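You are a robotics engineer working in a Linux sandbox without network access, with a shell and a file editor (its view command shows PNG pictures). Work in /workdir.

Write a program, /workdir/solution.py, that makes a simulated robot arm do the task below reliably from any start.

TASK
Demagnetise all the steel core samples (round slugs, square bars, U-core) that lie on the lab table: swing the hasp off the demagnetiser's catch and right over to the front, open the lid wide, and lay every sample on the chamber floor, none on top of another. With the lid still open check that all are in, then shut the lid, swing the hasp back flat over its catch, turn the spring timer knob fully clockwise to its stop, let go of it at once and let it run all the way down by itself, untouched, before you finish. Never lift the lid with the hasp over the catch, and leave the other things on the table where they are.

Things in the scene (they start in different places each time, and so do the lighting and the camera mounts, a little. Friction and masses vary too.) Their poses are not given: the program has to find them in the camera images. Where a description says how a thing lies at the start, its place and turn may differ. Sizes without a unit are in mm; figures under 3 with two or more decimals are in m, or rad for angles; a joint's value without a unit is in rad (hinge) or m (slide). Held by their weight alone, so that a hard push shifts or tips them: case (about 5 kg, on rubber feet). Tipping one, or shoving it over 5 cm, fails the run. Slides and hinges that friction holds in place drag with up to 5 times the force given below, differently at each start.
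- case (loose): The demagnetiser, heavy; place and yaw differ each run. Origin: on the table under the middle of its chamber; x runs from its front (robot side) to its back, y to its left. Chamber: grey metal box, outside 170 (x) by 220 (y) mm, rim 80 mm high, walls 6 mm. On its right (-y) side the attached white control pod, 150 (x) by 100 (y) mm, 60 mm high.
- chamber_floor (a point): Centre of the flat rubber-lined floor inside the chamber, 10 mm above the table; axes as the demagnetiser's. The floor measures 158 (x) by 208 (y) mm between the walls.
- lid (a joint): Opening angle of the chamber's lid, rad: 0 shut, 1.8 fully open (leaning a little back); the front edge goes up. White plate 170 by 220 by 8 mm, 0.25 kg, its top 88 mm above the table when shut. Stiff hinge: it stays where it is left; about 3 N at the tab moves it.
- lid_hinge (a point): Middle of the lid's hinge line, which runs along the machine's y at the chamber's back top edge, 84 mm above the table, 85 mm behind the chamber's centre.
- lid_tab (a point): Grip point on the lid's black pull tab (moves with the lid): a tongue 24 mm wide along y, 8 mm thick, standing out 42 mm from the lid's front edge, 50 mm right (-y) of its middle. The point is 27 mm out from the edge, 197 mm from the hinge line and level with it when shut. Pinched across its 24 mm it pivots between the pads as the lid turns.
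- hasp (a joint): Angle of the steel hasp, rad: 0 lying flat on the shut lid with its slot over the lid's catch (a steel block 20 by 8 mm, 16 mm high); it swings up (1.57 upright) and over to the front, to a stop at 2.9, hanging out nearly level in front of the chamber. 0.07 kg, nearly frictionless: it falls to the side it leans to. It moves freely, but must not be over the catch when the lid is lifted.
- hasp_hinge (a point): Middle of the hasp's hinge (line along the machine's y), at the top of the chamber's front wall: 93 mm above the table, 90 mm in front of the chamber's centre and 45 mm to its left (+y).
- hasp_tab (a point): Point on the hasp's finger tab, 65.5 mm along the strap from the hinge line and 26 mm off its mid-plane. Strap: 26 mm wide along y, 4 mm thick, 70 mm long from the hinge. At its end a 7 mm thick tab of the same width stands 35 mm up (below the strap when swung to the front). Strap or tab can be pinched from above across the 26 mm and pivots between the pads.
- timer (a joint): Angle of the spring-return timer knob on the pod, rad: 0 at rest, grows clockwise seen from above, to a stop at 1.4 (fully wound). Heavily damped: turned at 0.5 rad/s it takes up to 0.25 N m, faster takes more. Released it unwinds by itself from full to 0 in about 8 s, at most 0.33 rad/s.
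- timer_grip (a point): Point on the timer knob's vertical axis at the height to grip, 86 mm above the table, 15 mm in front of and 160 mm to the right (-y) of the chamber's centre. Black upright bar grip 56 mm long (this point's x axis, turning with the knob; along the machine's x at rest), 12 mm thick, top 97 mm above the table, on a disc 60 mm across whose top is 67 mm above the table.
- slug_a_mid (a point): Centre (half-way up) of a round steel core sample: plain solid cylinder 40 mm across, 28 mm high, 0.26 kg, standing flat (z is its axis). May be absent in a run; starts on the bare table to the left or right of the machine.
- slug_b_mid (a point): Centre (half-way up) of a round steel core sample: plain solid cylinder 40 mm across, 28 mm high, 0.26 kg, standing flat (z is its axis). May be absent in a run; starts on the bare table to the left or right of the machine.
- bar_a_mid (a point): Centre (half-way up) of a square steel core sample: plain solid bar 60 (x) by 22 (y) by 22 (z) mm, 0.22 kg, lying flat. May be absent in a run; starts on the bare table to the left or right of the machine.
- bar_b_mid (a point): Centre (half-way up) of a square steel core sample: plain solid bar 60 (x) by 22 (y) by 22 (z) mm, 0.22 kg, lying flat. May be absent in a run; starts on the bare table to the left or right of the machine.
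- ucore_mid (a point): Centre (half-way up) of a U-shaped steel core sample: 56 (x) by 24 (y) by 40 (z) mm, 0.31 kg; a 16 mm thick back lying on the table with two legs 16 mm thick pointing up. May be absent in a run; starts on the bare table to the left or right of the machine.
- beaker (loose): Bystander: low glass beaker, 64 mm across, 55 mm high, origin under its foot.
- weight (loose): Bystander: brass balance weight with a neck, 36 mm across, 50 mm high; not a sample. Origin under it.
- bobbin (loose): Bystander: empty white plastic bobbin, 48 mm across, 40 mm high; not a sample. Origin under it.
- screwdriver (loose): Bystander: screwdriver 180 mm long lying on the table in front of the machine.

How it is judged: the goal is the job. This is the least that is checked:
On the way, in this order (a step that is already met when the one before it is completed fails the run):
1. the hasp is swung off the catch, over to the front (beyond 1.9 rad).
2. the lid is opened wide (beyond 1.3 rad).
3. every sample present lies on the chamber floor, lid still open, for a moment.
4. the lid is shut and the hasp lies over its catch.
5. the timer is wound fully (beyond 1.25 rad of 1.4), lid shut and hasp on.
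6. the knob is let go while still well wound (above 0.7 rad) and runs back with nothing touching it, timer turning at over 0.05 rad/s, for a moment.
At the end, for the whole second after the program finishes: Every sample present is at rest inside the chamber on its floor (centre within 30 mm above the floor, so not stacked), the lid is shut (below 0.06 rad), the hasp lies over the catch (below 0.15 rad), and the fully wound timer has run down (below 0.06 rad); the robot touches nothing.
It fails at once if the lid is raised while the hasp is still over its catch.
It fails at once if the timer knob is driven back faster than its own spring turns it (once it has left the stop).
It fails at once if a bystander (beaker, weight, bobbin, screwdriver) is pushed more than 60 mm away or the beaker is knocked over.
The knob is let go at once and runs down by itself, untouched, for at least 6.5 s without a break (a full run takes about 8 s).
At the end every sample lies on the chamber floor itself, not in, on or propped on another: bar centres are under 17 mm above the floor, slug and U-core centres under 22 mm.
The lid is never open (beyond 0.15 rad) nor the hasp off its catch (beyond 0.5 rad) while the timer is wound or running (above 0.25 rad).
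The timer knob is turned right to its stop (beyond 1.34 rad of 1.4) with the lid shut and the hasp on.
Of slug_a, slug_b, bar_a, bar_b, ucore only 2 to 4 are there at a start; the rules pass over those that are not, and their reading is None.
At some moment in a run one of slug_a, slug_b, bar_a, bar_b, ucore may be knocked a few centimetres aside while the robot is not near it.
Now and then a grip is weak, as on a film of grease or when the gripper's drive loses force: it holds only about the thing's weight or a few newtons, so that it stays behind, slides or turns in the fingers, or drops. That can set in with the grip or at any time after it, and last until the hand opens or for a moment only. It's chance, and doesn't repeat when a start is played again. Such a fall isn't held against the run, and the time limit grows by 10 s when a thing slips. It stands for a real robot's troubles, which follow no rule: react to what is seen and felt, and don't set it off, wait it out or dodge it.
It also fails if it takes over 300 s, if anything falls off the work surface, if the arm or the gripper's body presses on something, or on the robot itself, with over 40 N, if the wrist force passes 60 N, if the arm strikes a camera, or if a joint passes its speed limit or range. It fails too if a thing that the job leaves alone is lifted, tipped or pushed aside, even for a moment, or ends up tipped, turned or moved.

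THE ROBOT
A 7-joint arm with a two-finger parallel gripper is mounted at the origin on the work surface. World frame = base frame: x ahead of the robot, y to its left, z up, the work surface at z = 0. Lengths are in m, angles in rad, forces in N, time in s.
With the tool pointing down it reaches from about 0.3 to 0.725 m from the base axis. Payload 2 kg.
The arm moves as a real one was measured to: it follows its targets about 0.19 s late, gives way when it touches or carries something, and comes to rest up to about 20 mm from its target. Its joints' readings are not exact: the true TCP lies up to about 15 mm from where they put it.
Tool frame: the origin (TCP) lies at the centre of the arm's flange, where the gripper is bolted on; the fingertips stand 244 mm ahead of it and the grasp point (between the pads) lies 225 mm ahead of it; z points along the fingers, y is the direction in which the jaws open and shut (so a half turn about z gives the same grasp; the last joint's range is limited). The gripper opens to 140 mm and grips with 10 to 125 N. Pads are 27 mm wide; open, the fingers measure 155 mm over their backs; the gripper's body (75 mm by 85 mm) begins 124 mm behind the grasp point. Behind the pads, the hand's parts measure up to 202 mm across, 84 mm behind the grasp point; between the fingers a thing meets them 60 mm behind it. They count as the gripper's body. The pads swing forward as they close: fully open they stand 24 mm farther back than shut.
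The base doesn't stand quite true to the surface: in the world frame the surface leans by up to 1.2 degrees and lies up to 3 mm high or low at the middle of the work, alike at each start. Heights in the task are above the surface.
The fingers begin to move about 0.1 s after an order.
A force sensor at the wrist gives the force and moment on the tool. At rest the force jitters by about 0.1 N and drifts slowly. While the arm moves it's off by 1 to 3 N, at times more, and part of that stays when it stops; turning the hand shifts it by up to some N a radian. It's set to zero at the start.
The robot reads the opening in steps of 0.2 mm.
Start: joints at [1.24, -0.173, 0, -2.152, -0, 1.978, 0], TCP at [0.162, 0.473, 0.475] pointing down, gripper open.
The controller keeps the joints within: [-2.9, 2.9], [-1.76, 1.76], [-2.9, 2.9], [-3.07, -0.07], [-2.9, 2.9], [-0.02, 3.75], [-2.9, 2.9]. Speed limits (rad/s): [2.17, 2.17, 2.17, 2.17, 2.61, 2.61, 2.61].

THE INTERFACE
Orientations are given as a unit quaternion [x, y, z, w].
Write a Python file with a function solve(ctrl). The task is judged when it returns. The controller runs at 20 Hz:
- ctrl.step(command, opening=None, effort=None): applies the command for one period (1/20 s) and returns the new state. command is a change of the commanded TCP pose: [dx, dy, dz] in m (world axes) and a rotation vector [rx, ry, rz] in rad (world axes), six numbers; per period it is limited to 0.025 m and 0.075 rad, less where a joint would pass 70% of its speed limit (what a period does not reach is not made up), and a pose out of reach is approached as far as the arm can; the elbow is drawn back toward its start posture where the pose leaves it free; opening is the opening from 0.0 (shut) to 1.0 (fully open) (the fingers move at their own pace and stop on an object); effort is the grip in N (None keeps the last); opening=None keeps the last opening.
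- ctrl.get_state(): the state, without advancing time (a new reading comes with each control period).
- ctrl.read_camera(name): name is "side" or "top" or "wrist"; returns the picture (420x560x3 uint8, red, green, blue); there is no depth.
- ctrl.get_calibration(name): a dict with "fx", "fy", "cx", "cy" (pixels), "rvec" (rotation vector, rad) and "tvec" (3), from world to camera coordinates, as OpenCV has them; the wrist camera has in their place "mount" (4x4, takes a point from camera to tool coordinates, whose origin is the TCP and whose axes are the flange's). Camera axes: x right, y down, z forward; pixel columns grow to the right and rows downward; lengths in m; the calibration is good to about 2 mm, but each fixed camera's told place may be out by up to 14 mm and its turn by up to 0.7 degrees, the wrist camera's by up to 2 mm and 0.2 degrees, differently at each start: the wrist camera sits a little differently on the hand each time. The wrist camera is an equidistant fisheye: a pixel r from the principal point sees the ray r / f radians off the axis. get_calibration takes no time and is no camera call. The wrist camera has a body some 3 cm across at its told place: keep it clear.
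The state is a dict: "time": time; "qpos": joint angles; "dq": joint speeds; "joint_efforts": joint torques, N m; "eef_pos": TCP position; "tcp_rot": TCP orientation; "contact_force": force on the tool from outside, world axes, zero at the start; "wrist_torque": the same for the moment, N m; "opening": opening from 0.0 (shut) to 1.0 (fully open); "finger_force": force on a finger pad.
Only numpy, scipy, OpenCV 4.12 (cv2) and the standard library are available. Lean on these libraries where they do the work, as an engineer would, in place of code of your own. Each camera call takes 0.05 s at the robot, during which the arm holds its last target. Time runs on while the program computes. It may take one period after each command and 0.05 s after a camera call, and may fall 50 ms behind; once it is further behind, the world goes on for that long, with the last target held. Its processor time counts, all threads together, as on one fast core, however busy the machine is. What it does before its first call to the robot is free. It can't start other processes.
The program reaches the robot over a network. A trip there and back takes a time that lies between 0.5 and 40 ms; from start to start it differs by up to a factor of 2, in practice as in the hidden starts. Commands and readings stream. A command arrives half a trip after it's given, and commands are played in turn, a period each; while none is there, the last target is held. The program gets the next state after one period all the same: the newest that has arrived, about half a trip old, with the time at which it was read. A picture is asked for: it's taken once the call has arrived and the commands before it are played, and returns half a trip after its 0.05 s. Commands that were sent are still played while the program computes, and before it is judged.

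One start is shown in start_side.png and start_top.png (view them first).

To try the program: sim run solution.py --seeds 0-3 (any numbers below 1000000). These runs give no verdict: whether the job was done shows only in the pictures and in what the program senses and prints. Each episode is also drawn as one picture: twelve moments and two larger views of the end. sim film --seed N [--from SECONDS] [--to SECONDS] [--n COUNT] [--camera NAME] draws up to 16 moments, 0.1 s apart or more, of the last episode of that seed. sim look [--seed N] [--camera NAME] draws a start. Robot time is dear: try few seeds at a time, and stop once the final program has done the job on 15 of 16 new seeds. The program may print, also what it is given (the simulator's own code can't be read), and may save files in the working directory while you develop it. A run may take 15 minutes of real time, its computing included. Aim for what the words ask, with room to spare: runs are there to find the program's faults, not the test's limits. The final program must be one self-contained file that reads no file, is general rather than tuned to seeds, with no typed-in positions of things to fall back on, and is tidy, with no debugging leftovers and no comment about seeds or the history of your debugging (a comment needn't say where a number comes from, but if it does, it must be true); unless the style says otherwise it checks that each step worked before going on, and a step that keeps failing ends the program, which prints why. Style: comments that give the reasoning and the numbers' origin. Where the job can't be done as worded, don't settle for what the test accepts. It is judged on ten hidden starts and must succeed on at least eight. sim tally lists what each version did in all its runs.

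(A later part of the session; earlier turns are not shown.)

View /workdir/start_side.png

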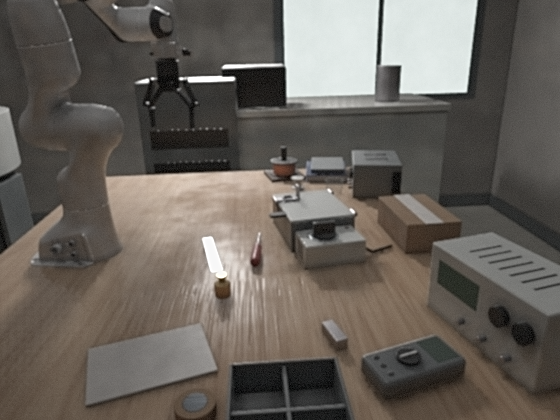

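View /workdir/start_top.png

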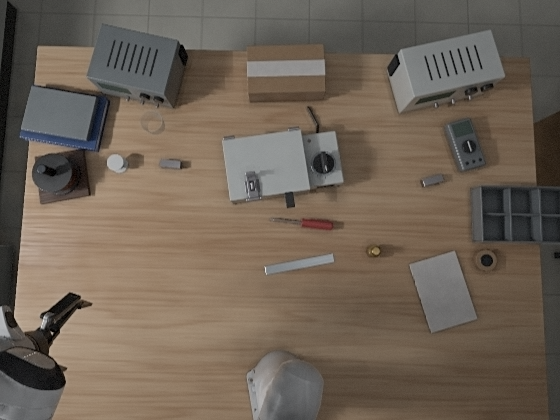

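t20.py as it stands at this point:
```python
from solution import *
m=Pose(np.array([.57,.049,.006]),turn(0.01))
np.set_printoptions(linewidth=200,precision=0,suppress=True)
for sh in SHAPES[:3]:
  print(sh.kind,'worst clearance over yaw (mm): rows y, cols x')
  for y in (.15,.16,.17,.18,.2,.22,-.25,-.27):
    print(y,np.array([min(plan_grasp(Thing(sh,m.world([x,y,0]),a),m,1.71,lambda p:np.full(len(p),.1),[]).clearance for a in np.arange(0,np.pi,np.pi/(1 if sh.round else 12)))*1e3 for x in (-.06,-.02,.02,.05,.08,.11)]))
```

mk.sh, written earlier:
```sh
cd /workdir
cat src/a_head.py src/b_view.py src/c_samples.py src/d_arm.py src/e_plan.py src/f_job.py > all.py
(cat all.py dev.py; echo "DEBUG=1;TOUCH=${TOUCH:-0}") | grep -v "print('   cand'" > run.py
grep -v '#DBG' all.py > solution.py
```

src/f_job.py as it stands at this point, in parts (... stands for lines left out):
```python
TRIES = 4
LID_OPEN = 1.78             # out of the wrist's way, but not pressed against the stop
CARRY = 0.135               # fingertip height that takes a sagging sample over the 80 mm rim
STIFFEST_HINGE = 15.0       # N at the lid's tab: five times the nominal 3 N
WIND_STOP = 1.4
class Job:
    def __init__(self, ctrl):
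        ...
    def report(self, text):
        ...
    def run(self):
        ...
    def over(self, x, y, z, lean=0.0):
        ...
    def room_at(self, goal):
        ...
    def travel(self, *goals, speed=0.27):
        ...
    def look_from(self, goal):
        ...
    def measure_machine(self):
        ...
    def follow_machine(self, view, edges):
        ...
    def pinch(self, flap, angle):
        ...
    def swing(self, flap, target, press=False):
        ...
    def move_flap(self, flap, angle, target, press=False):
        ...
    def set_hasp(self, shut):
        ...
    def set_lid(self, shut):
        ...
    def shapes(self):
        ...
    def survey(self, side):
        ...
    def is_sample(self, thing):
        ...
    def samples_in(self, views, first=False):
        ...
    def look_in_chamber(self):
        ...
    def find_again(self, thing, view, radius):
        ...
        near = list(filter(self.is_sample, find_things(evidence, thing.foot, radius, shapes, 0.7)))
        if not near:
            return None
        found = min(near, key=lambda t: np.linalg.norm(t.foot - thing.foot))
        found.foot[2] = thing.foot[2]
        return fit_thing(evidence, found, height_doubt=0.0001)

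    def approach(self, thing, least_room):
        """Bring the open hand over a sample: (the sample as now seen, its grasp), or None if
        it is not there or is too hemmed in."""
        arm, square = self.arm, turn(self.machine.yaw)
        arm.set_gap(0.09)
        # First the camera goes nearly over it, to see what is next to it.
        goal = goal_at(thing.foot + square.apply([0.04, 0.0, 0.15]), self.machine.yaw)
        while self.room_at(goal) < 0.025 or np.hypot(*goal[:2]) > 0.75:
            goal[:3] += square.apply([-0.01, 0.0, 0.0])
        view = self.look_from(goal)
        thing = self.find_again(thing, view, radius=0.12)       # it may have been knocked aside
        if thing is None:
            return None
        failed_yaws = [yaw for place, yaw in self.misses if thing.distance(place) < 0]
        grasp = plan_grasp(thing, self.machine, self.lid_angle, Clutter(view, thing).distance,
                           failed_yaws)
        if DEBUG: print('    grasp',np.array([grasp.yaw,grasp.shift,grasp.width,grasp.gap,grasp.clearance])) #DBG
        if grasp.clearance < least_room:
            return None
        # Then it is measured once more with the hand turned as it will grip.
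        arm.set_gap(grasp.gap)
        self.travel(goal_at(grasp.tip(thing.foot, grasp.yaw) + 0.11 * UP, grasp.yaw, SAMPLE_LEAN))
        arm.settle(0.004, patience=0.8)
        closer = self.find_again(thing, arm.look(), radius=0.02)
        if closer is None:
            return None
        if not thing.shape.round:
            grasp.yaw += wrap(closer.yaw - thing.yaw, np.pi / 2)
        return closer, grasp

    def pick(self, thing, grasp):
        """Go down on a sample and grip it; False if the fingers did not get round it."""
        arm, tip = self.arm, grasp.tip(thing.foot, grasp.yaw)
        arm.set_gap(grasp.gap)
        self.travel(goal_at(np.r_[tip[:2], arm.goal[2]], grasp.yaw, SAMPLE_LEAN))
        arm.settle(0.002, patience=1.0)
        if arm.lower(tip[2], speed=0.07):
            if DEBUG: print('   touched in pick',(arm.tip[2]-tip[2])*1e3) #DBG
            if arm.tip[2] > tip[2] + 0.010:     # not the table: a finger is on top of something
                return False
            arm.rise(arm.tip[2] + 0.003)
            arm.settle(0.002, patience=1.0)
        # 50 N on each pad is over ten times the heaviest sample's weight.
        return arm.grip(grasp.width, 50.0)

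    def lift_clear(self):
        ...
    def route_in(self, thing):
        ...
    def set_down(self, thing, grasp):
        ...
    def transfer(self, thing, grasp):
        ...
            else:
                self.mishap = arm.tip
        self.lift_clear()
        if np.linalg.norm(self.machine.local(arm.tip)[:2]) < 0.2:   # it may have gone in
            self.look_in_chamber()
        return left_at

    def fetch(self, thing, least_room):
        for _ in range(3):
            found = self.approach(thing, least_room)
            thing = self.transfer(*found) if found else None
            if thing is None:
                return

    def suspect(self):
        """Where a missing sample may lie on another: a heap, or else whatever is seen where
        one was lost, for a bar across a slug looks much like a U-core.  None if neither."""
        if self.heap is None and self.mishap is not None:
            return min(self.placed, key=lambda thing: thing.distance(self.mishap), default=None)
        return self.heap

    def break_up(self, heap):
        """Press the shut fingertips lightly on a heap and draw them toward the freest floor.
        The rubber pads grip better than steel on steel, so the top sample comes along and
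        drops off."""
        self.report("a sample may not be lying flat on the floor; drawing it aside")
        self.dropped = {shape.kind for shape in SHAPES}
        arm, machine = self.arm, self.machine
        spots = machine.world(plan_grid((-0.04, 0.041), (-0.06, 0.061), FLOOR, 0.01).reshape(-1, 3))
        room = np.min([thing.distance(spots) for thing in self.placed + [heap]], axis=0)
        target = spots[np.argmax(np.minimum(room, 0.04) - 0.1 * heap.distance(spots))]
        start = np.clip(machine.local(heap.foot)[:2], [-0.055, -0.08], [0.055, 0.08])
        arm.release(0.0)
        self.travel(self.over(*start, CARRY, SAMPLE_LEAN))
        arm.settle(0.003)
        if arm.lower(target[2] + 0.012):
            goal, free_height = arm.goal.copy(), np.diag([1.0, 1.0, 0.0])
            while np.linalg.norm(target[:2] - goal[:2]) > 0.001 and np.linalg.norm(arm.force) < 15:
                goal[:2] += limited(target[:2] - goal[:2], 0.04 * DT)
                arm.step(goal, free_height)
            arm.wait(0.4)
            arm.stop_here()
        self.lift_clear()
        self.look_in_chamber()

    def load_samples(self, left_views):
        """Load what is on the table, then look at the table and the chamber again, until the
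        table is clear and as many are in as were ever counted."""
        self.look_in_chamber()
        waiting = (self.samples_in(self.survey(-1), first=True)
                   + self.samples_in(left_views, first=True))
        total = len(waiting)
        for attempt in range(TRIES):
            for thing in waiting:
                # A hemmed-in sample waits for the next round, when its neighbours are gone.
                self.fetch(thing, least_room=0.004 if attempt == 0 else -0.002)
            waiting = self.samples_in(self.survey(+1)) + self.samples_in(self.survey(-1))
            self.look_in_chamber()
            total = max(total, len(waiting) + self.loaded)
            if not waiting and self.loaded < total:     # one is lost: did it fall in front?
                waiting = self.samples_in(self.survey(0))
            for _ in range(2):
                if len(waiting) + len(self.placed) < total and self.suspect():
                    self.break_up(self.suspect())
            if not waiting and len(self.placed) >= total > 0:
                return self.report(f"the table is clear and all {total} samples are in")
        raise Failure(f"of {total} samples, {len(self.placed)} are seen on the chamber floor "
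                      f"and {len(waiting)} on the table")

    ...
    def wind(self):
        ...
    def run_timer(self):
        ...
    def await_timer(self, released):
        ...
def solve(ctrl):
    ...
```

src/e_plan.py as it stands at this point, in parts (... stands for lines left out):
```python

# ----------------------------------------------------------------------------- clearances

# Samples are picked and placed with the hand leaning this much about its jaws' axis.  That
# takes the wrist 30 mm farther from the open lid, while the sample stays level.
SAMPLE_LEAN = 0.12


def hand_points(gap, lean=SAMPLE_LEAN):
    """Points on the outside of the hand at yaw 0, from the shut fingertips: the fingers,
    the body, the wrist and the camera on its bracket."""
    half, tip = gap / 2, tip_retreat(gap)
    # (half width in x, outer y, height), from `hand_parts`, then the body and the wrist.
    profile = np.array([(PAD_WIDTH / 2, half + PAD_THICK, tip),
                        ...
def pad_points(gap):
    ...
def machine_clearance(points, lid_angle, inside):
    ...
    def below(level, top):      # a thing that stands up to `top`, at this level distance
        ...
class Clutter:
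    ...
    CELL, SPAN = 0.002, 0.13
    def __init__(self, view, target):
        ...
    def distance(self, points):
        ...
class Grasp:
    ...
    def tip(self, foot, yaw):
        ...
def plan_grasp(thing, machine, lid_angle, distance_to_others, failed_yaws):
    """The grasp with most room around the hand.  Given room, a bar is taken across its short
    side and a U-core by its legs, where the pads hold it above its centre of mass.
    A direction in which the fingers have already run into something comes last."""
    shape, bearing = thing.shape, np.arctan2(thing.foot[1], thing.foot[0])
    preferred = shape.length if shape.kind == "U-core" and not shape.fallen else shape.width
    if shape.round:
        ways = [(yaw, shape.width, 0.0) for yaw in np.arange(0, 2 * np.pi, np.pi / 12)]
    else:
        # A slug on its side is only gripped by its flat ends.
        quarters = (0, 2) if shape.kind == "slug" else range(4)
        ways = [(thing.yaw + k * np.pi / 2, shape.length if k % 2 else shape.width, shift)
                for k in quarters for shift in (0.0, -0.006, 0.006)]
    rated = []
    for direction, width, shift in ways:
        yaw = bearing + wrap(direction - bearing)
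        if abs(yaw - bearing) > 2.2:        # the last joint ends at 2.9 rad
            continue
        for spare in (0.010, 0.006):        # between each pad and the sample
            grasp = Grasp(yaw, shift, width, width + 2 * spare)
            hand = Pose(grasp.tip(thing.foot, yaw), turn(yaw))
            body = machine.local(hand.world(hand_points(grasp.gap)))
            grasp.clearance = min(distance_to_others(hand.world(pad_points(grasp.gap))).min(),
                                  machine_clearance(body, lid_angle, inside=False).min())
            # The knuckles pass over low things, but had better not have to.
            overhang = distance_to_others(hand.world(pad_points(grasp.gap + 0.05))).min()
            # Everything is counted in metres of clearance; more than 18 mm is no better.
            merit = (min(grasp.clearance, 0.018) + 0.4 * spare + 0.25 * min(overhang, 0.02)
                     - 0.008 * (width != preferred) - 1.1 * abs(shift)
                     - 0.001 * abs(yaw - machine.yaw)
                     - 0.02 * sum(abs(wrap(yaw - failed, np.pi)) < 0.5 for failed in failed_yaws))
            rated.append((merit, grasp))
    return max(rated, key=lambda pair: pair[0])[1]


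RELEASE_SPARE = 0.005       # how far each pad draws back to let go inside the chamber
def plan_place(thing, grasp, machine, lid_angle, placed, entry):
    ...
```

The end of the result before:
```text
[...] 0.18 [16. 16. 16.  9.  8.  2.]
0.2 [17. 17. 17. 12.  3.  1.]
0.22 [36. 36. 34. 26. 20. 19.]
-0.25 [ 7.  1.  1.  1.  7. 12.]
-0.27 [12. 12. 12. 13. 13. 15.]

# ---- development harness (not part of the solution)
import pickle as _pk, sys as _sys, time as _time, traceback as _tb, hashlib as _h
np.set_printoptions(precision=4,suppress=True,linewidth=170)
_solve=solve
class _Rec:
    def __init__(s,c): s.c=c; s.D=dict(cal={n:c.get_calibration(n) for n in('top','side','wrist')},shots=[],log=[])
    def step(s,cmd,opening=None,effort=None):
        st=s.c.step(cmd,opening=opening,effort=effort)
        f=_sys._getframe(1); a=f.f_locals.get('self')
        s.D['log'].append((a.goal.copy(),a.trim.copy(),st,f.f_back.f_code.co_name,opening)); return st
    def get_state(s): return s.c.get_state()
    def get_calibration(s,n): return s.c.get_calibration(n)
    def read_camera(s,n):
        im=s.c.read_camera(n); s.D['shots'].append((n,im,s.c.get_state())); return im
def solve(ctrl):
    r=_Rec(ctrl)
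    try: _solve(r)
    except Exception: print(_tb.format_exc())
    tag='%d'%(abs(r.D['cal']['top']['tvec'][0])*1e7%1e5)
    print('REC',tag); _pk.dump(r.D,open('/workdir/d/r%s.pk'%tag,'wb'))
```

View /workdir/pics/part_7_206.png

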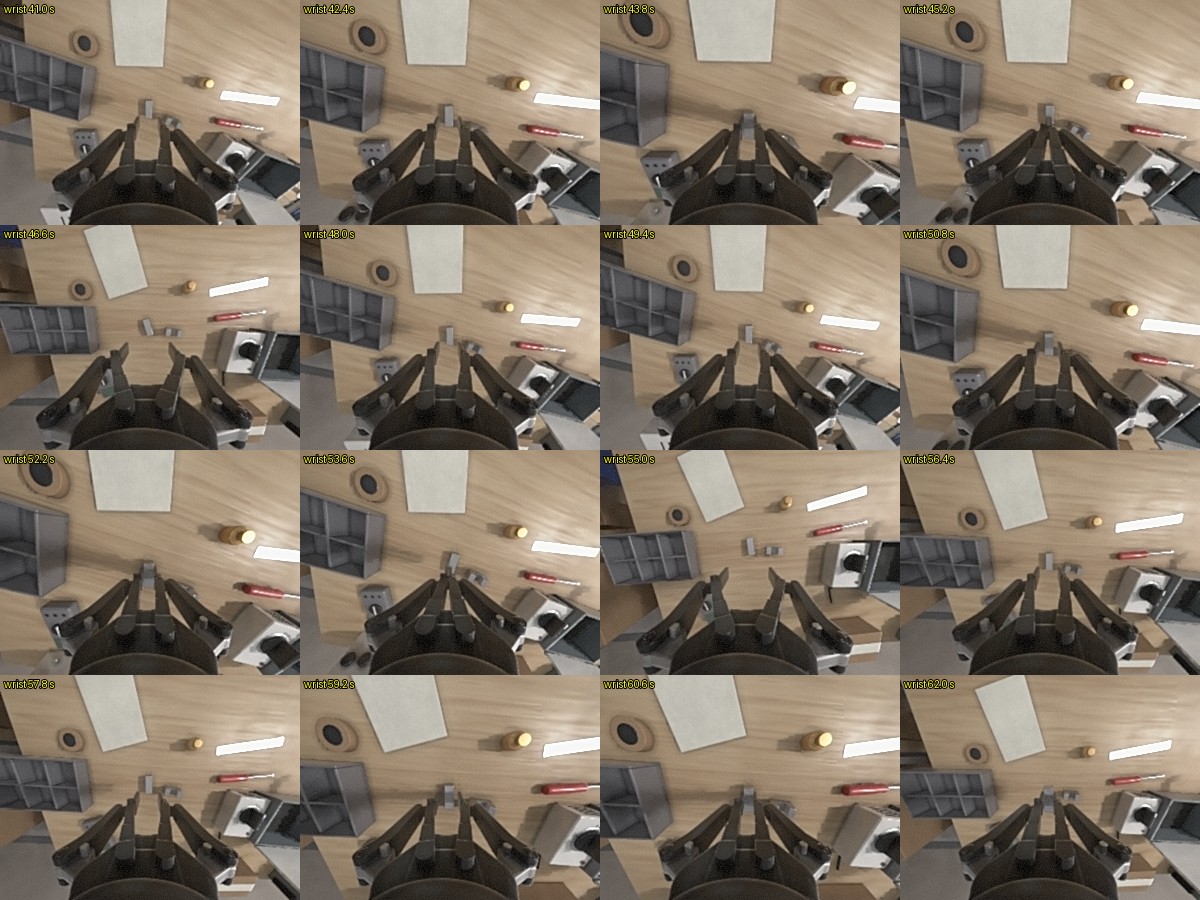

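```bash
cd /workdir && cat t14.py; ls d/*.pk | wc -l; sim look --seed 201 --camera top; sim --help 2>&1 | head -30
```

```text
exec(open('t13.py').read().split("if __name__")[0])
def job(fn):
    if len(pickle.load(open(fn,'rb'))['shots'])<15: return ''
    S,V,m=load(fn);o=fn
    P=np.array([s['eef_pos']+Rotation.from_quat(s['tcp_rot']).apply([0,0,TIP]) for n,im,s in S])
    I=[i for i in range(1,len(S)-1) if abs(P[i,2]-.24)<.015 and abs(P[i+1,2]-.24)<.015 and np.linalg.norm(P[i]-P[i+1])<.2 and abs(P[i,1])>.25][:(4 if '79424' in fn else 2)]
    for i in I:
        vs=[V(i),V(i+1)];c=np.mean([v.pose.origin for v in vs],0);c[2]=m.origin[2];c[0]+=.03
        E=[table_evidence(v,m) for v in vs]
        T=find_things(E,c,.32,[s for s in SHAPES if not s.fallen or '79424' in fn],.5)
        o+=' |'+' '.join('%d:%.2f'%(SHAPES.index(t.shape),t.match)+(str(t.foot[:2].round(2)) if t.match<.85 else '') for t in T)
    return o
if __name__=='__main__':
    for o in Pool(4).map(job,sorted(glob.glob('d/r*.pk'))):
        if o: print(o)
19
picture: /workdir/pics/look_27.png
usage: sim [-h] {run,look,film,tally} ...

positional arguments:
  {run,look,film,tally}

options:
  -h, --help            show this help message and exit
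```

```bash
cd /workdir && cat > t21.py <<'E'
exec(open('t13.py').read().split("if __name__")[0])
def job(fn):
    if len(pickle.load(open(fn,'rb'))['shots'])<15: return []
    S,V,m=load(fn);o=[]
    P=np.array([s['eef_pos']+Rotation.from_quat(s['tcp_rot']).apply([0,0,TIP]) for n,im,s in S])
    I=[i for i in range(1,len(S)-1) if abs(P[i,2]-.24)<.015 and abs(P[i+1,2]-.24)<.015 and np.linalg.norm(P[i]-P[i+1])<.2 and abs(P[i,1])>.25][:2]
    for i in I:
        vs=[V(i),V(i+1)];c=np.mean([v.pose.origin for v in vs],0);c[2]=m.origin[2];c[0]+=.03
        E=[table_evidence(v,m) for v in vs]
        for t in find_things(E,c,.32,[s for s in SHAPES if not s.fallen],.7):
            if t.shape.kind!=NO_SAMPLE: o.append((round(m.local(t.foot)[1],3),round(m.local(t.foot)[0],3),t.shape.kind,t.foot[:2].round(3).tolist(),round(wrap(t.yaw-m.yaw,np.pi),2),m.origin[:2].round(2).tolist()))
    return o
if __name__=='__main__':
    for o in sorted(sum(Pool(4).map(job,sorted(glob.glob('d/r*.pk'))),[])): print(*o)
E
python3 t21.py
```

View /workdir/pics/look_27.png

```text
-0.581 -0.003 slug [0.484, -0.441] -0.87 [0.58, 0.13]
-0.572 -0.11 slug [0.429, -0.502] 0.17 [0.64, 0.04]
-0.484 -0.07 slug [0.483, -0.422] 0.17 [0.64, 0.04]
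-0.463 -0.071 slug [0.504, -0.362] -0.96 [0.61, 0.09]
-0.462 -0.117 slug [0.419, -0.453] 0.01 [0.54, 0.01]
-0.449 -0.064 U-core [0.586, -0.376] 1.31 [0.6, 0.08]
-0.442 -0.131 slug [0.453, -0.4] -0.08 [0.55, 0.05]
-0.426 -0.119 U-core [0.447, -0.322] 0.7 [0.62, 0.08]
-0.424 -0.018 bar [0.471, -0.414] 0.68 [0.57, -0.0]
-0.421 -0.061 U-core [0.454, -0.274] -0.69 [0.58, 0.13]
-0.421 0.018 slug [0.512, -0.419] 0.14 [0.56, -0.0]
-0.418 -0.033 bar [0.531, -0.459] -1.39 [0.6, -0.05]
-0.41 -0.033 slug [0.546, -0.32] -0.89 [0.63, 0.08]
-0.393 -0.046 slug [0.475, -0.463] -0.77 [0.59, -0.09]
-0.345 -0.096 U-core [0.409, -0.323] -0.04 [0.57, -0.0]
-0.337 0.074 slug [0.543, -0.46] 0.03 [0.54, -0.11]
-0.331 -0.043 bar [0.465, -0.321] 0.78 [0.56, -0.0]
-0.33 -0.157 U-core [0.433, -0.225] -0.56 [0.63, 0.08]
-0.324 -0.075 U-core [0.46, -0.389] 0.97 [0.59, -0.09]
-0.306 -0.045 bar [0.547, -0.333] -0.2 [0.59, -0.03]
-0.305 -0.119 bar [0.42, -0.296] -1.44 [0.54, 0.01]
0.152 -0.206 bar [0.429, 0.225] 0.41 [0.61, 0.04]
0.156 -0.244 bar [0.422, 0.238] 0.13 [0.64, 0.04]
0.167 0.007 bar [0.62, 0.295] -0.33 [0.58, 0.13]
0.171 0.009 bar [0.61, 0.286] 0.15 [0.57, 0.12]
0.175 -0.115 bar [0.533, 0.272] -1.22 [0.62, 0.08]
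0.208 -0.137 bar [0.516, 0.306] 0.7 [0.63, 0.08]
0.215 -0.105 bar [0.52, 0.316] 0.55 [0.61, 0.09]
0.237 -0.049 bar [0.576, 0.373] -0.45 [0.58, 0.13]
0.24 -0.054 slug [0.559, 0.364] 0.17 [0.57, 0.12]
0.254 0.104 bar [0.688, 0.229] 1.12 [0.59, -0.03]
0.266 -0.21 bar [0.363, 0.32] -0.5 [0.6, 0.08]
0.274 0.05 bar [0.621, 0.356] 1.37 [0.6, 0.08]
0.276 -0.117 bar [0.513, 0.378] 0.37 [0.61, 0.09]
0.28 -0.139 U-core [0.489, 0.246] 0.62 [0.6, -0.05]
0.285 -0.049 U-core [0.553, 0.289] 0.19 [0.56, -0.0]
0.289 -0.095 slug [0.452, 0.298] 0.02 [0.54, 0.01]
0.334 -0.027 slug [0.602, 0.332] -0.31 [0.57, -0.0]
0.345 -0.103 U-core [0.501, 0.244] 1.03 [0.54, -0.11]
0.348 -0.209 bar [0.454, 0.296] -0.94 [0.59, -0.09]
0.353 -0.091 U-core [0.544, 0.453] 0.31 [0.61, 0.09]
0.368 -0.131 slug [0.451, 0.339] -0.24 [0.59, -0.03]
0.385 -0.144 slug [0.415, 0.445] 0.86 [0.6, 0.08]
0.387 -0.145 bar [0.559, 0.448] 1.27 [0.64, 0.04]
0.396 -0.24 bar [0.439, 0.508] -1.01 [0.62, 0.08]
0.415 -0.064 slug [0.61, 0.334] 0.19 [0.59, -0.09]
0.416 -0.229 slug [0.445, 0.49] 0.15 [0.61, 0.04]
0.418 0.035 U-core [0.549, 0.471] 0.09 [0.55, 0.05]
0.422 -0.053 bar [0.564, 0.31] -0.64 [0.54, -0.11]
0.472 -0.195 slug [0.435, 0.386] 0.7 [0.54, -0.11]
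0.547 -0.151 U-core [0.429, 0.519] 0.1 [0.59, -0.03]
```

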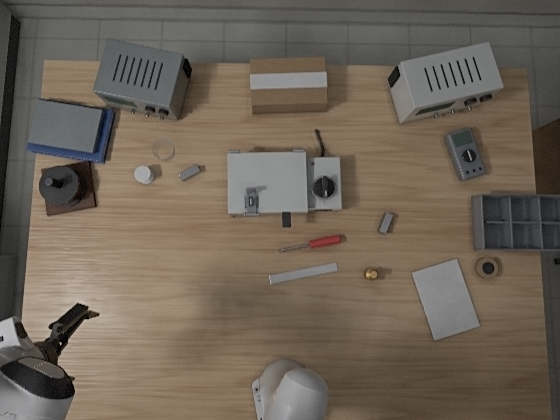

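```bash
cd /workdir && cp run.py r2.py && cat >> r2.py <<'E'
_ap=Job.approach
def ap(s,t,lr):
    r=_ap(s,t,lr); print('approach',s.machine.local(t.foot),r is not None)
    if s.machine.local(t.foot)[1]>0: raise Failure('enough')
    return r
Job.approach=ap
Job.transfer=lambda s,*a:None
E
sim run r2.py --seeds 201 | grep -v "^       *[-0-9]\.[0-9]* [-0-9]\.\|   knob [-0]"
```

```text
seed 201: ran (47.99 s, 1.53 s of it while the program computed)
  peaks (forces smoothed over 0.04 s; joint_speed as a share of its limit): {'wrist_N': 16.52, 'joint_speed': 0.57}
  printed:
      7.8 s  machine at [0.57  0.049 0.006], yaw 0.01
       hasp 0.12847834651909987 0.5960268928009329
     18.3 s  hasp is off, at the front
       lid True 1.71
     30.4 s  lid is at 1.71 rad
       chamber [] None
       table bar False [ 0.458 -0.299 -0.002] 2.72 0.9
       table bar False [0.61  0.281 0.01 ] 2.07 0.96
       table no sample False [0.603 0.413 0.012] 0.55 0.96
       table bar False [ 0.459 -0.3    0.003] 2.72 0.98
        grasp [-0.4182  0.      0.022   0.042   0.0868]
       table bar False [ 0.46  -0.299  0.004] 2.73 0.98
    approach [-0.1152 -0.3462 -0.0062] True
       table bar False [0.628 0.242 0.011] 2.07 0.99
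        grasp [-1.0743  0.      0.022   0.042   0.0395]
       table bar False [0.629 0.245 0.012] 2.08 0.98
    approach [0.0418 0.2332 0.0039] True
     46.6 s  stopped: enough
    REC 79803
seed 201 drawn, picture: /workdir/pics/film_43_201.png
1 run
```

```bash
cd /workdir && sed -i '/^Job.transfer=lambda/d' r2.py && sim run r2.py --seeds 201 | grep -v "^       *[-0-9]\.[0-9]* [-0-9]\.\|   knob [-0]"; cat sh.py; python3 -c "
import pickle;D=pickle.load(open('d/r79803.pk','rb'));print([(i,round(s['time'],1),round(s['opening'],2)) for i,(n,im,s) in enumerate(D['shots'])])"
```

```text
seed 201: ran (58.78 s, 1.57 s of it while the program computed)
  peaks (forces smoothed over 0.04 s; joint_speed as a share of its limit): {'wrist_N': 16.59, 'joint_speed': 0.53}
  printed:
      7.8 s  machine at [0.57  0.049 0.006], yaw 0.01
       hasp 0.12651950873217535 0.5944564967479521
     18.3 s  hasp is off, at the front
       lid True 1.71
     30.5 s  lid is at 1.71 rad
       chamber [] None
       table bar False [ 0.458 -0.299 -0.002] 2.71 0.9
       table bar False [0.61  0.281 0.01 ] 2.07 0.96
       table no sample False [0.603 0.413 0.012] 0.01 0.96
       table bar False [ 0.459 -0.3    0.003] 2.72 0.98
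        grasp [-0.4178  0.      0.022   0.042   0.0867]
       table bar False [ 0.46  -0.299  0.004] 2.73 0.98
    approach [-0.1151 -0.3462 -0.0065] True
       touched in pick 4.292022014091401
       place [0.036 0.044 0.01 ] 0.0
       down [ 0.1751 -0.5799  2.2088]
     52.5 s  set down a bar
       chamber [('bar', False, array([0.033, 0.038, 0.013]), 0.97)] None
       table no sample False [0.603 0.409 0.014] 67.43 0.98
    approach [0.0416 0.2334 0.0041] False
     57.3 s  stopped: enough
    REC 79803
seed 201 drawn, picture: /workdir/pics/film_44_201.png
1 run
import pickle,sys,cv2,numpy as np
D=pickle.load(open('d/r%s.pk'%sys.argv[1],'rb'))
idx=eval(sys.argv[2]) if len(sys.argv)>2 else range(len(D['shots']))
W=[]
for i in idx:
    n,im,s=D['shots'][i]; im=im[...,::-1].copy(); cv2.putText(im,'%d t=%.1f'%(i,s['time']),(5,20),0,.6,(0,255,255),2); W.append(im)
while len(W)%3: W.append(W[0]*0)
cv2.imwrite('m.png',np.vstack([np.hstack(W[i:i+3]) for i in range(0,len(W),3)]))
print(len(D['shots']))
[(0, 0.2, 1.0), (1, 2.6, 1.0), (2, 4.2, 1.0), (3, 6.1, 1.0), (4, 7.8, 1.0), (5, 18.3, 1.0), (6, 30.5, 1.0), (7, 32.0, 1.0), (8, 34.5, 1.0), (9, 36.1, 1.0), (10, 38.1, 0.64), (11, 40.1, 0.3), (12, 55.2, 1.0), (13, 57.3, 0.64)]
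```

```bash
cd /workdir && cat > t22.py <<'E'
exec(open('t13.py').read().split("if __name__")[0])
S,V,m=load('d/r79803.pk')
v=V(13);e=table_evidence(v,m)
DEBUG=1
T=find_things([e],np.array([.61,.281,.01]),.12,[s for s in SHAPES if s.kind in('bar',NO_SAMPLE)],.3)
print(T)
im=v.image[...,::-1].copy()
a=np.hstack([im,cv2.cvtColor(np.uint8(e.steel*200*e.valid+40*(1-e.valid)),cv2.COLOR_GRAY2BGR)])
cv2.imwrite('m.png',np.vstack([cv2.resize(im[130:330,180:460],None,fx=4,fy=4),a]))
E
head -20 t13.py; python3 t22.py
```

View /workdir/m.png

```text
import pickle,glob,sys
from multiprocessing import Pool
DEBUG=0
exec(open('all.py').read())
np.set_printoptions(precision=3,suppress=True,linewidth=200)
def load(fn):
    D=pickle.load(open(fn,'rb'));S=D['shots']
    V=lambda i:View(S[i][1],D['cal'][S[i][0]],S[i][2])
    m=spot_machine(V(0));m=fit_level(V(3),m,.04);a=fit_edges([V(3)],m,SHUT_EDGES);m=fit_edges([V(3),V(4)],a,SHUT_EDGES)
    return S,V,m
if __name__=='__main__':
  for fn in ('d/r59487.pk','d/r73519.pk','d/r80212.pk'):
    S,V,m=load(fn);E=[table_evidence(V(i),m) for i in (8,9)]
    for d in(.028,.031,.034,.037,.04):
      print(fn,d,[(round(t.match,2),round(t.foot[2]*1e3)) for e in (E,E[:1],E[1:]) for t in [fit_thing(e,Thing(block('o',d,d,.02,round=True),np.array([.325,-.59,.004]),0),.006)]])
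  S,V,m=load('d/r59487.pk');cv2.imwrite('m.png',np.hstack([S[i][1][...,::-1] for i in (8,9,17)]))
   cand [0.628 0.241 0.01 ] 0.76 [('bar', 0, 0.98, 1)]
   cand [0.618 0.259 0.01 ] 0.56 [('bar', 0, 0.98, 1), ('no sample', 0, 0.47, 0), ('no sample', 0, 0.28, -2)]
   cand [0.638 0.224 0.01 ] 0.5 [('bar', 0, 0.98, 1), ('no sample', 0, 0.44, 0)]
   cand [0.608 0.399 0.01 ] 0.53 [('no sample', 0, 0.98, 5), ('bar', 0, 0.39, 0), ('no sample', 0, -0.49, 2)]
[Thing(shape=Shape(kind='no sample', length=0.048, width=0.048, height=0.04, faces=((0, 0, 0.048, 0.048, 0.04), (0, 0, 0.046, 0.046, 0.004)), round=True, fallen=False, allowed=True), foot=array([0.603, 0.409, 0.015]), yaw=np.float64(11.249834996378189), match=np.float64(0.9774984363386862))]
```

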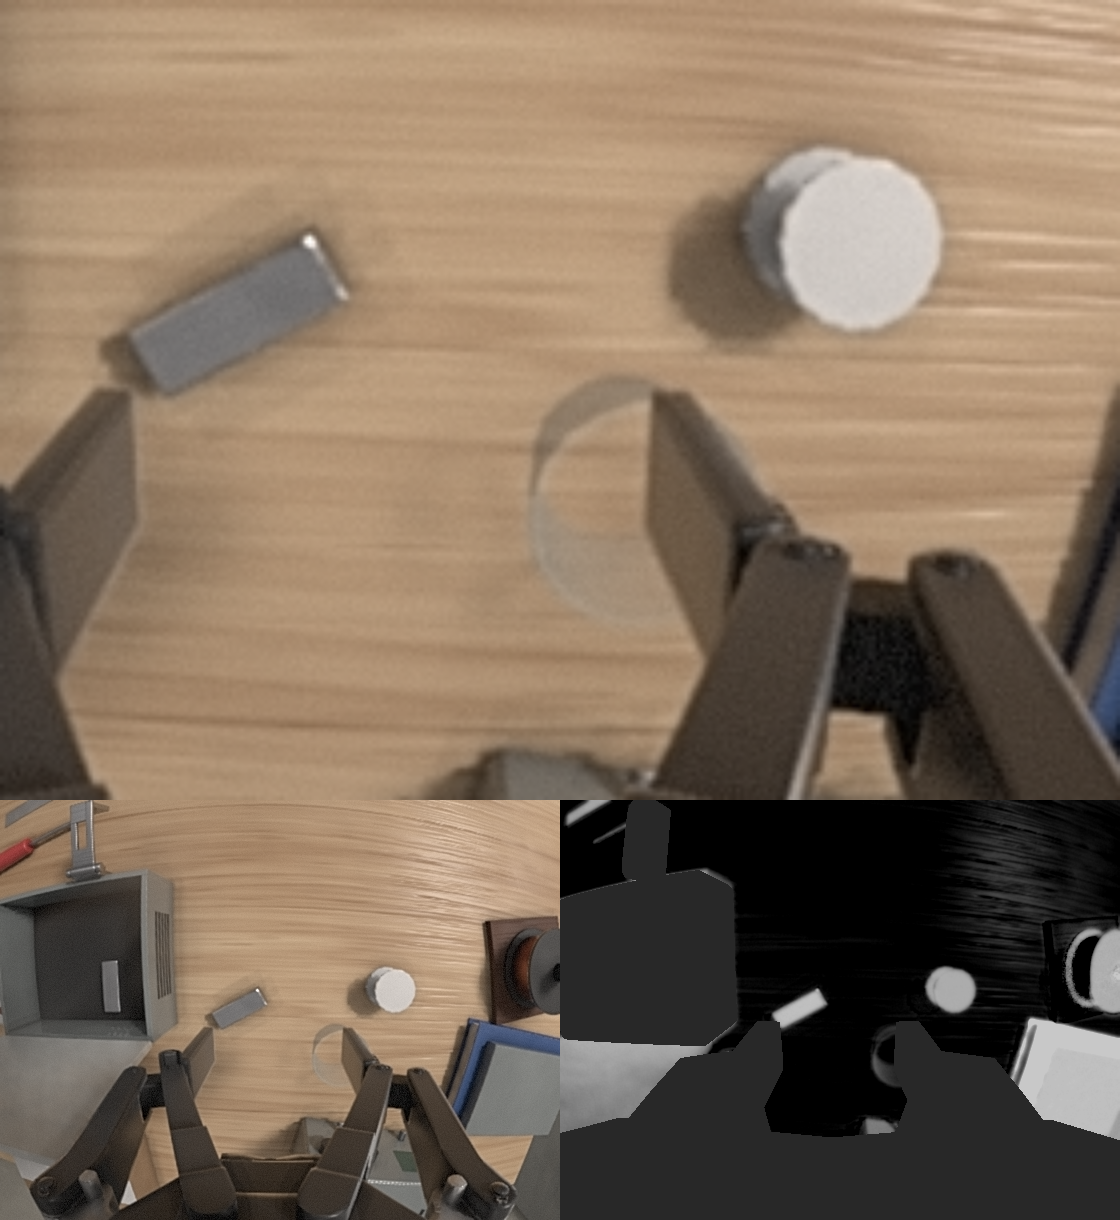

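```bash
cd /workdir && python3 - <<'E'
def sub(f,a,b):
    s=open(f).read(); assert s.count(a)==1,(f,a,s.count(a)); open(f,'w').write(s.replace(a,b))
J='src/f_job.py';P='src/e_plan.py'
s=open(J).read()
i=s.index("    def approach(self, thing, least_room):"); j=s.index("    def pick(self, thing, grasp):")
s=s[:i]+'''    def view_over(self, thing):
        """A picture with the camera nearly over a sample, which shows what is next to it."""
        square = turn(self.machine.yaw)
        self.arm.set_gap(0.09)
        goal = goal_at(thing.foot + square.apply([0.04, 0.0, 0.15]), self.machine.yaw)
        while self.room_at(goal) < 0.025 or np.hypot(*goal[:2]) > 0.75:
            goal[:3] += square.apply([-0.01, 0.0, 0.0])
        return self.look_from(goal)

    def line_up(self, thing, grasp):
        """Measure a sample once more with the hand turned as it will grip, and correct the
        grasp.  Returns the sample as now seen, or None if it is not there."""
        arm, above = self.arm, grasp.tip(thing.foot, grasp.yaw) + HOVER * UP
        arm.set_gap(grasp.gap)
        self.travel(goal_at(above, grasp.yaw, SAMPLE_LEAN))
        arm.settle(0.004, patience=0.8)
        closer = self.find_again(thing, arm.look(), radius=0.02)
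        if closer and not thing.shape.round:
            grasp.yaw += wrap(closer.yaw - thing.yaw, np.pi / 2)
        return closer

'''+s[j:]
i=s.index("    def fetch(self, thing, least_room):"); j=s.index("    def suspect(self):")
s=s[:i]+'''    def fetch(self, thing, may_wait):
        """Bring one sample in.  If it is hemmed in, it waits until its neighbours are gone
        or, failing that, is first slid into the open."""
        least_room = 0.004          # about the error in placing the fingers
        for _ in range(3):
            view = self.view_over(thing)
            thing = self.find_again(thing, view, radius=0.12)   # it may have been knocked aside
            if thing is None:
                return
            others = Clutter(view, thing).distance
            failed_yaws = [yaw for place, yaw in self.misses if thing.distance(place) < 0]
            grasp = plan_grasp(thing, self.machine, self.lid_angle, others, failed_yaws)
            if DEBUG: print('    grasp',self.machine.local(thing.foot),np.array([grasp.yaw,grasp.shift,grasp.width,grasp.gap,grasp.clearance])) #DBG
            if grasp.clearance >= least_room:
                thing = self.line_up(thing, grasp)
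                thing = thing and self.transfer(thing, grasp)
            elif may_wait:
                return
            else:
                thing = self.draw_out(thing, others)
                least_room = 0.0    # what still looks like clutter may be glare on the wood
            if thing is None:
                return

    def drag(self, start, shift, floor):
        """Press the shut fingertips lightly on what lies below `start` and draw them along.
        The rubber pads grip steel better than steel or wood does, so it comes with them."""
        arm = self.arm
        arm.release(0.0)
        self.travel(start)
        arm.settle(0.003)
        if arm.lower(floor + 0.012, touch=7.0):
            goal, end = arm.goal.copy(), start[:2] + shift[:2]
            while np.linalg.norm(end - goal[:2]) > 0.001 and np.linalg.norm(arm.force) < arm.BUMP:
                goal[:2] += limited(end - goal[:2], 0.04 * DT)
                arm.step(goal, trim_along=np.diag([1.0, 1.0, 0.0]))
                if DEBUG and round(arm.time/DT)%6==0: print('    drag',arm.force.round(1)) #DBG
            arm.wait(0.4)
            arm.stop_here()
        self.lift_clear()

    def draw_out(self, thing, distance_to_others):
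        """Slide a sample 50 mm toward the freest table; returns where it should be then."""
        self.report(f"no room to grip the {thing.shape.kind}; sliding it into the open")
        machine = self.machine

        def room(shift):
            path = thing.foot + np.outer([0.6, 1.0, 1.4], shift)
            return np.minimum(distance_to_others(path), machine_clearance(
                machine.local(path), self.lid_angle, inside=False)).prod()

        shift = max((turn(a).apply([0.05, 0.0, 0.0]) for a in np.arange(16) * np.pi / 8), key=room)
        # A lean of 0.25 rad takes the wrist 60 mm away from the lid, if turned the right way.
        start = max((goal_at(thing.foot + thing.shape.height * UP, machine.yaw + yaw, 0.25)
                     for yaw in (0.0, -np.pi / 2, np.pi / 2)),
                    key=lambda goal: min(self.room_at(goal), 0.015))
        if DEBUG: print('    draw',shift,start,self.room_at(start)) #DBG
        start[2] = machine.origin[2] + CARRY
        self.drag(start, shift, thing.foot[2])
        self.dropped.add(thing.shape.kind)      # a U-core may topple
        return Thing(thing.shape, thing.foot + shift, thing.yaw)

'''+s[j:]
i=s.index("    def break_up(self, heap):"); j=s.index("    def load_samples(self")
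s=s[:i]+'''    def break_up(self, heap):
        """Draw the top sample of a heap toward the freest floor, so that it drops off."""
        self.report("a sample may not be lying flat on the floor; drawing it aside")
        self.dropped = {shape.kind for shape in SHAPES}
        machine = self.machine
        spots = machine.world(plan_grid((-0.04, 0.041), (-0.06, 0.061), FLOOR, 0.01).reshape(-1, 3))
        room = np.min([thing.distance(spots) for thing in self.placed + [heap]], axis=0)
        target = spots[np.argmax(np.minimum(room, 0.04) - 0.1 * heap.distance(spots))]
        x, y = np.clip(machine.local(heap.foot)[:2], [-0.055, -0.08], [0.055, 0.08])
        start = self.over(x, y, CARRY, SAMPLE_LEAN)
        self.drag(start, target - start[:3], target[2])
        self.look_in_chamber()

'''+s[j:]
open(J,'w').write(s)
sub(J,'''                # A hemmed-in sample waits for the next round, when its neighbours are gone.
                self.fetch(thing, least_room=0.004 if attempt == 0 else -0.002)
''','''                self.fetch(thing, may_wait=attempt == 0)
''')
sub(J,'''            return np.minimum(distance_to_others(path), machine_clearance(
                machine.local(path), self.lid_angle, inside=False)).prod()
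''','''            walls = machine_clearance(machine.local(path), self.lid_angle, inside=False)
            return np.clip(walls, 0.0, distance_to_others(path)).prod()
''')
sub(P,'''SAMPLE_LEAN = 0.12
''','''SAMPLE_LEAN = 0.12
HOVER = 0.11                # fingertips over the table for the last look before gripping
''')
sub(P,'''            grasp.clearance = min(distance_to_others(hand.world(pad_points(grasp.gap))).min(),
                                  machine_clearance(body, lid_angle, inside=False).min())
''','''            grasp.clearance = min(distance_to_others(hand.world(pad_points(grasp.gap))).min(),
                                  machine_clearance(body, lid_angle, inside=False).min())
            # For the last look, the machine must not hide more than the sample's edge.
            eye = hand.world([-0.11, 0.0, 0.21 + HOVER])
            sight = machine.local(np.linspace(thing.foot + shape.height * UP, eye, 20))
            grasp.clearance = min(grasp.clearance,
                                  machine_clearance(sight, lid_angle, inside=False).min() - 0.010)
''')
E
bash mk.sh; cat inject.py; python3 t20.py | tail -18; python3 -c "
import pickle;D=pickle.load(open('d/r79803.pk','rb'));print(D['cal']['wrist']['mount'])"
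```

```text

# ---- fault injection for testing the recovery paths: opens the fingers briefly
_step=_Rec.step; _st=dict(n={},left=0,t0=None,key=None,gap=0)
def _inj(s,cmd,opening=None,effort=None):
    f=_sys._getframe(1); a=f.f_locals['self']; names=[]; g=f; loc={}
    while g: names.append(g.f_code.co_name); loc[g.f_code.co_name]=g.f_locals; g=g.f_back
    if a.held is None: _st['key']=None
    elif _st['key'] is None:
        kind=loc['transfer']['thing'].shape.kind if 'transfer' in loc else loc['move_flap']['flap'].name if 'move_flap' in loc else 'knob'
        k=_st['n'][kind]=_st['n'].get(kind,0)+1; _st['key']=(kind,k); _st['t0']=a.time; _st['done']=False
    if _st['key'] in PLAN and not _st['done']:
        job=loc['run']['self']; p=job.machine.local(a.tip)
        if PLAN[_st['key']](a.time-_st['t0'],p): _st['done']=True;_st['left']=12;_st['gap']=(a.gap+.007)/STROKE;print('  INJECT',_st['key'],p)
    if _st['left']>0: _st['left']-=1; opening=_st['gap']
    st=s.c.step(cmd,opening=opening,effort=effort)
    s.D['log'].append((a.goal.copy(),a.trim.copy(),st,names[1],opening)); return st
_Rec.step=_inj
bar worst clearance over yaw (mm): rows y, cols x
0.15 [ -4. -11. -11. -11. -26. -11.]
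0.16 [  3.  -1.  -1.  -2. -10.  -5.]
0.17 [14.  7.  7.  0. -0. -5.]
0.18 [14. 14. 14.  4.  8.  1.]
0.2 [31. 31. 21. 12.  4.  1.]
0.22 [50. 50. 34. 26. 20. 19.]
-0.25 [ 6.  1.  6.  6.  6. 13.]
-0.27 [15. 15. 15. 15. 15. 21.]
U-core worst clearance over yaw (mm): rows y, cols x
0.15 [ -6. -13. -13. -11. -19.  -9.]
0.16 [-3. -3. -3. -9. -9. -5.]
0.17 [ 7.  7.  7.  1.  1. -5.]
0.18 [16. 16. 16.  9.  8.  2.]
0.2 [17. 17. 17. 12.  3.  1.]
0.22 [36. 36. 34. 26. 20. 19.]
-0.25 [ 7.  1.  1.  1.  7. 12.]
-0.27 [12. 12. 12. 13. 13. 15.]
[[ 5.01805259e-04  9.75093340e-01  2.21794335e-01 -7.54015244e-02]
 [-9.99999873e-01  4.77759082e-04  1.62066795e-04 -2.93329882e-03]
 [ 5.20659950e-05 -2.21794388e-01  9.75093455e-01  1.97752487e-02]
 [ 0.00000000e+00  0.00000000e+00  0.00000000e+00  1.00000000e+00]]
```

```bash
cd /workdir && sed -i 's/eye = hand.world(\[-0.11, 0.0, 0.21 + HOVER\])/eye = hand.world([-0.10, 0.0, 0.21 + HOVER])    # the leaning hand'"'"'s camera/' src/e_plan.py && bash mk.sh && cat > wall.py <<'E'

_sd=Job.set_down
def sd(s,thing,grasp):
    if not SPOTS: return _sd(s,thing,grasp)
    x,y,yaw=SPOTS.pop(0); arm=s.arm; m=s.machine
    s.lift_clear(); g=goal_at(m.world([x,y,CARRY]),m.yaw+yaw,SAMPLE_LEAN)
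    s.travel(*[goal_at(m.world(p),m.yaw+yaw,SAMPLE_LEAN) for p in s.route_in(thing)[:-1]],g); arm.settle(.003)
    z=CARRY
    while z>.015 and s.room_at(np.r_[m.world([x,y,z-.005]),g[3:]])>.008: z-=.005
    arm.lower(m.origin[2]+z,.08); arm.release(grasp.width+.008); print('  PLANTED',x,y,z); raise Slipped
Job.set_down=sd
_sl=Job.set_lid
def sl(s,shut):
    if shut: raise Failure('enough')
    _sl(s,shut)
Job.set_lid=sl
E
(cat run.py wall.py; echo "SPOTS=[(-0.125,-0.06,0.7),(0.02,0.147,-0.7)]") > r2.py; sim run r2.py --seeds 204 | grep -v "^       *[-0-9]\.[0-9]* [-0-9]\.\|   knob [-0]"
```

```text
seed 204: ran (167.77 s, 5.37 s of it while the program computed)
  peaks (forces smoothed over 0.04 s; joint_speed as a share of its limit): {'wrist_N': 16.63, 'joint_speed': 0.59}
  printed:
      8.2 s  machine at [ 0.617 -0.018  0.006], yaw -0.12
       hasp 0.1311192373627598 0.5684664828106037
     18.7 s  hasp is off, at the front
       lid True 1.71
     31.1 s  lid is at 1.71 rad
       chamber [] None
       table bar False [ 0.57  -0.458  0.002] 2.41 0.95
       table no sample False [ 0.324 -0.595  0.003] -0.7 0.96
       table U-core False [0.441 0.31  0.006] 0.26 0.96
       table bar False [0.476 0.432 0.008] 1.71 0.97
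       table no sample False [0.615 0.473 0.012] 14.7 0.95
       table bar False [ 0.569 -0.455  0.006] 2.42 0.98
        grasp [ 0.005  -0.4392 -0.0068] [-0.7248  0.      0.022   0.042   0.0412]
       table bar False [ 0.57  -0.453  0.009] 2.42 0.98
       touched in pick 1.972634689754507
     48.5 s  the bar slipped out at 0.01, -0.44, 0.03 from the machine
       table bar False [ 0.576 -0.447  0.007] 2.25 0.98
        grasp [ 0.0102 -0.4299 -0.0069] [-0.889   0.      0.022   0.042   0.0505]
       table bar False [ 0.576 -0.444  0.009] 2.25 0.98
       touched in pick 1.9966362369688841
      PLANTED 0.02 0.147 0.01999999999999996
     67.9 s  the bar slipped out at 0.02, 0.15, 0.02 from the machine
       chamber [] None
       table bar False [0.652 0.125 0.009] 2.27 0.96
        grasp [ 0.0175  0.1465 -0.0035] [-0.875   0.      0.022   0.034  -0.0047]
       table U-core False [0.441 0.309 0.009] 0.26 0.97
       table U-core False [0.476 0.427 0.004] 1.69 0.72
        grasp [-0.2143  0.3047  0.0069] [-1.3108  0.      0.056   0.076   0.0586]
       table U-core False [0.44  0.313 0.009] 0.26 0.93
       place [0.048 0.028 0.01 ] 0.0
       down [-0.0429 -0.061   1.2105]
     89.2 s  set down a U-core
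       chamber [('U-core', False, array([0.046, 0.021, 0.015]), 0.8)] None
       table bar False [0.475 0.432 0.011] 1.72 0.99
        grasp [-0.1963  0.4303  0.0093] [-1.4241  0.      0.022   0.042   0.076 ]
       table bar False [0.474 0.436 0.012] 1.72 0.98
       place [ 0.036 -0.044  0.01 ] 0.0
       down [-0.1463  0.1193  0.3085]
    108.4 s  set down a bar
       chamber [('bar', False, array([ 0.035, -0.049,  0.013]), 0.98), ('U-core', False, array([0.046, 0.021, 0.015]), 0.82)] None
       table bar False [0.653 0.125 0.008] 2.25 0.93
       table no sample False [0.615 0.472 0.013] -11.88 0.94
       table no sample False [ 0.324 -0.595  0.003] -0.02 0.95
       chamber [('bar', False, array([ 0.034, -0.049,  0.013]), 0.98), ('U-core', False, array([0.046, 0.021, 0.015]), 0.83)] None
       table bar False [0.652 0.124 0.012] 2.27 0.98
        grasp [0.0173 0.1461 0.0028] [-0.8753  0.      0.022   0.034  -0.0005]
    125.9 s  no room to grip the bar; sliding it into the open
        draw [0.   0.05 0.  ] [ 0.6523  0.1242  0.0299 -1.6908  0.25  ] 0.024916234991547867
        drag [-0.9 -0.3  5.6]
        drag [ 0.3 -0.3  0.6]
        drag [ 0.2 -0.7  1. ]
        drag [-0.1 -0.8  0.9]
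        drag [ 0.2 -0.7  0.8]
       table bar False [0.652 0.167 0.01 ] 2.19 0.99
        grasp [0.0122 0.1881 0.0031] [-0.9543  0.      0.022   0.042   0.0369]
       table bar False [0.652 0.17  0.013] 2.19 0.98
       place [-0.036 -0.02   0.01 ] 0.0
       down [0.1411 0.1534 0.7916]
    150.1 s  set down a bar
       chamber [('bar', False, array([ 0.035, -0.049,  0.013]), 0.98), ('bar', False, array([-0.038, -0.025,  0.012]), 0.97), ('U-core', False, array([0.046, 0.021, 0.015]), 0.84)] None
       table no sample False [0.615 0.472 0.013] 0.01 0.94
       table no sample False [ 0.324 -0.595  0.003] 0.01 0.95
       chamber [('bar', False, array([ 0.034, -0.049,  0.013]), 0.98), ('bar', False, array([-0.038, -0.025,  0.013]), 0.97), ('U-core', False, array([0.046, 0.021, 0.015]), 0.82)] None
    166.2 s  the table is clear and all 3 samples are in
    166.2 s  stopped: enough
    REC 91555
seed 204 drawn, picture: /workdir/pics/film_45_204.png
1 run
```

```bash
cd /workdir && python3 - <<'E'
J='src/f_job.py';s=open(J).read()
a='''        if arm.lower(floor + 0.012, touch=7.0):
'''
assert a in s
s=s.replace(a,'''        if arm.lower(floor + 0.012):
            arm.trim[2] -= 0.008        # some 4 N more on the arm's spring, to keep up the press
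''');open(J,'w').write(s)
E
bash mk.sh; (cat run.py wall.py; echo "SPOTS=[(-0.122,-0.075,0.5),(0.02,0.143,-0.7)]") > r2.py; sim run r2.py --seeds 204 | grep -v "^       *[-0-9]\.[0-9]* [-0-9]\.\|   knob [-0]\|no sample"
```

```text
seed 204: ran (145.63 s, 3.98 s of it while the program computed)
  peaks (forces smoothed over 0.04 s; joint_speed as a share of its limit): {'wrist_N': 16.62, 'joint_speed': 0.59}
  printed:
      8.2 s  machine at [ 0.617 -0.018  0.006], yaw -0.12
       hasp 0.124576846372734 0.5735877324076533
     18.7 s  hasp is off, at the front
       lid True 1.71
     31.1 s  lid is at 1.71 rad
       chamber [] None
       table bar False [ 0.57  -0.458  0.002] 2.42 0.95
       table U-core False [0.441 0.311 0.006] 0.26 0.96
       table bar False [0.476 0.432 0.008] 1.71 0.97
       table bar False [ 0.569 -0.455  0.006] 2.42 0.99
        grasp [ 0.0049 -0.4392 -0.0068] [-0.726   0.      0.022   0.042   0.0412]
       table bar False [ 0.57  -0.453  0.009] 2.42 0.98
       touched in pick 1.9756282688418343
      PLANTED -0.122 -0.075 0.014999999999999958
     55.3 s  the bar slipped out at -0.12, -0.07, 0.02 from the machine
       chamber [] None
       table bar False [ 0.481 -0.079  0.007] 0.37 0.96
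        grasp [-0.1272 -0.0767 -0.0017] [ 0.3711 -0.006   0.022   0.042   0.0138]
       table bar False [ 0.48  -0.079  0.01 ] 0.37 0.97
      PLANTED 0.02 0.143 0.01999999999999996
     71.7 s  the bar slipped out at 0.02, 0.14, 0.09 from the machine
       chamber [] None
       table bar False [0.605 0.16  0.008] 2.56 0.98
        grasp [-0.0342  0.1762 -0.0022] [-0.5838  0.      0.022   0.034   0.0172]
       table bar False [0.604 0.163 0.01 ] 2.57 0.97
       touched in pick 4.800576305604766
       place [ 0.036 -0.044  0.01 ] 0.0
       down [-0.0206  0.0031  2.0344]
     89.5 s  set down a bar
       chamber [('bar', False, array([ 0.031, -0.049,  0.014]), 0.97)] None
       table U-core False [0.441 0.31  0.009] 0.26 0.97
       table U-core False [0.475 0.427 0.005] 1.7 0.74
        grasp [-0.2149  0.3049  0.0067] [-1.3078  0.      0.056   0.076   0.0581]
       table U-core False [0.441 0.313 0.009] 0.26 0.93
       place [0.048 0.028 0.01 ] 0.0
       down [-0.0472 -0.0078  1.2411]
    109.4 s  set down a U-core
       chamber [('bar', False, array([ 0.031, -0.049,  0.014]), 0.97), ('U-core', False, array([0.046, 0.021, 0.015]), 0.79)] None
       table bar False [0.475 0.432 0.011] 1.72 0.99
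        grasp [-0.1962  0.4303  0.009 ] [-1.424  0.     0.022  0.042  0.076]
       table bar False [0.474 0.436 0.012] 1.72 0.98
       place [-0.036 -0.016  0.01 ] 0.0
       down [0.1818 0.4793 1.3028]
    128.4 s  set down a bar
       chamber [('bar', False, array([ 0.031, -0.049,  0.014]), 0.97), ('bar', False, array([-0.036, -0.021,  0.012]), 0.97), ('U-core', False, array([0.047, 0.021, 0.015]), 0.84)] None
       chamber [('bar', False, array([ 0.031, -0.049,  0.014]), 0.97), ('bar', False, array([-0.037, -0.021,  0.012]), 0.97), ('U-core', False, array([0.047, 0.021, 0.015]), 0.82)] None
    144.1 s  the table is clear and all 3 samples are in
    144.1 s  stopped: enough
    REC 91555
seed 204 drawn, picture: /workdir/pics/film_46_204.png
1 run
```

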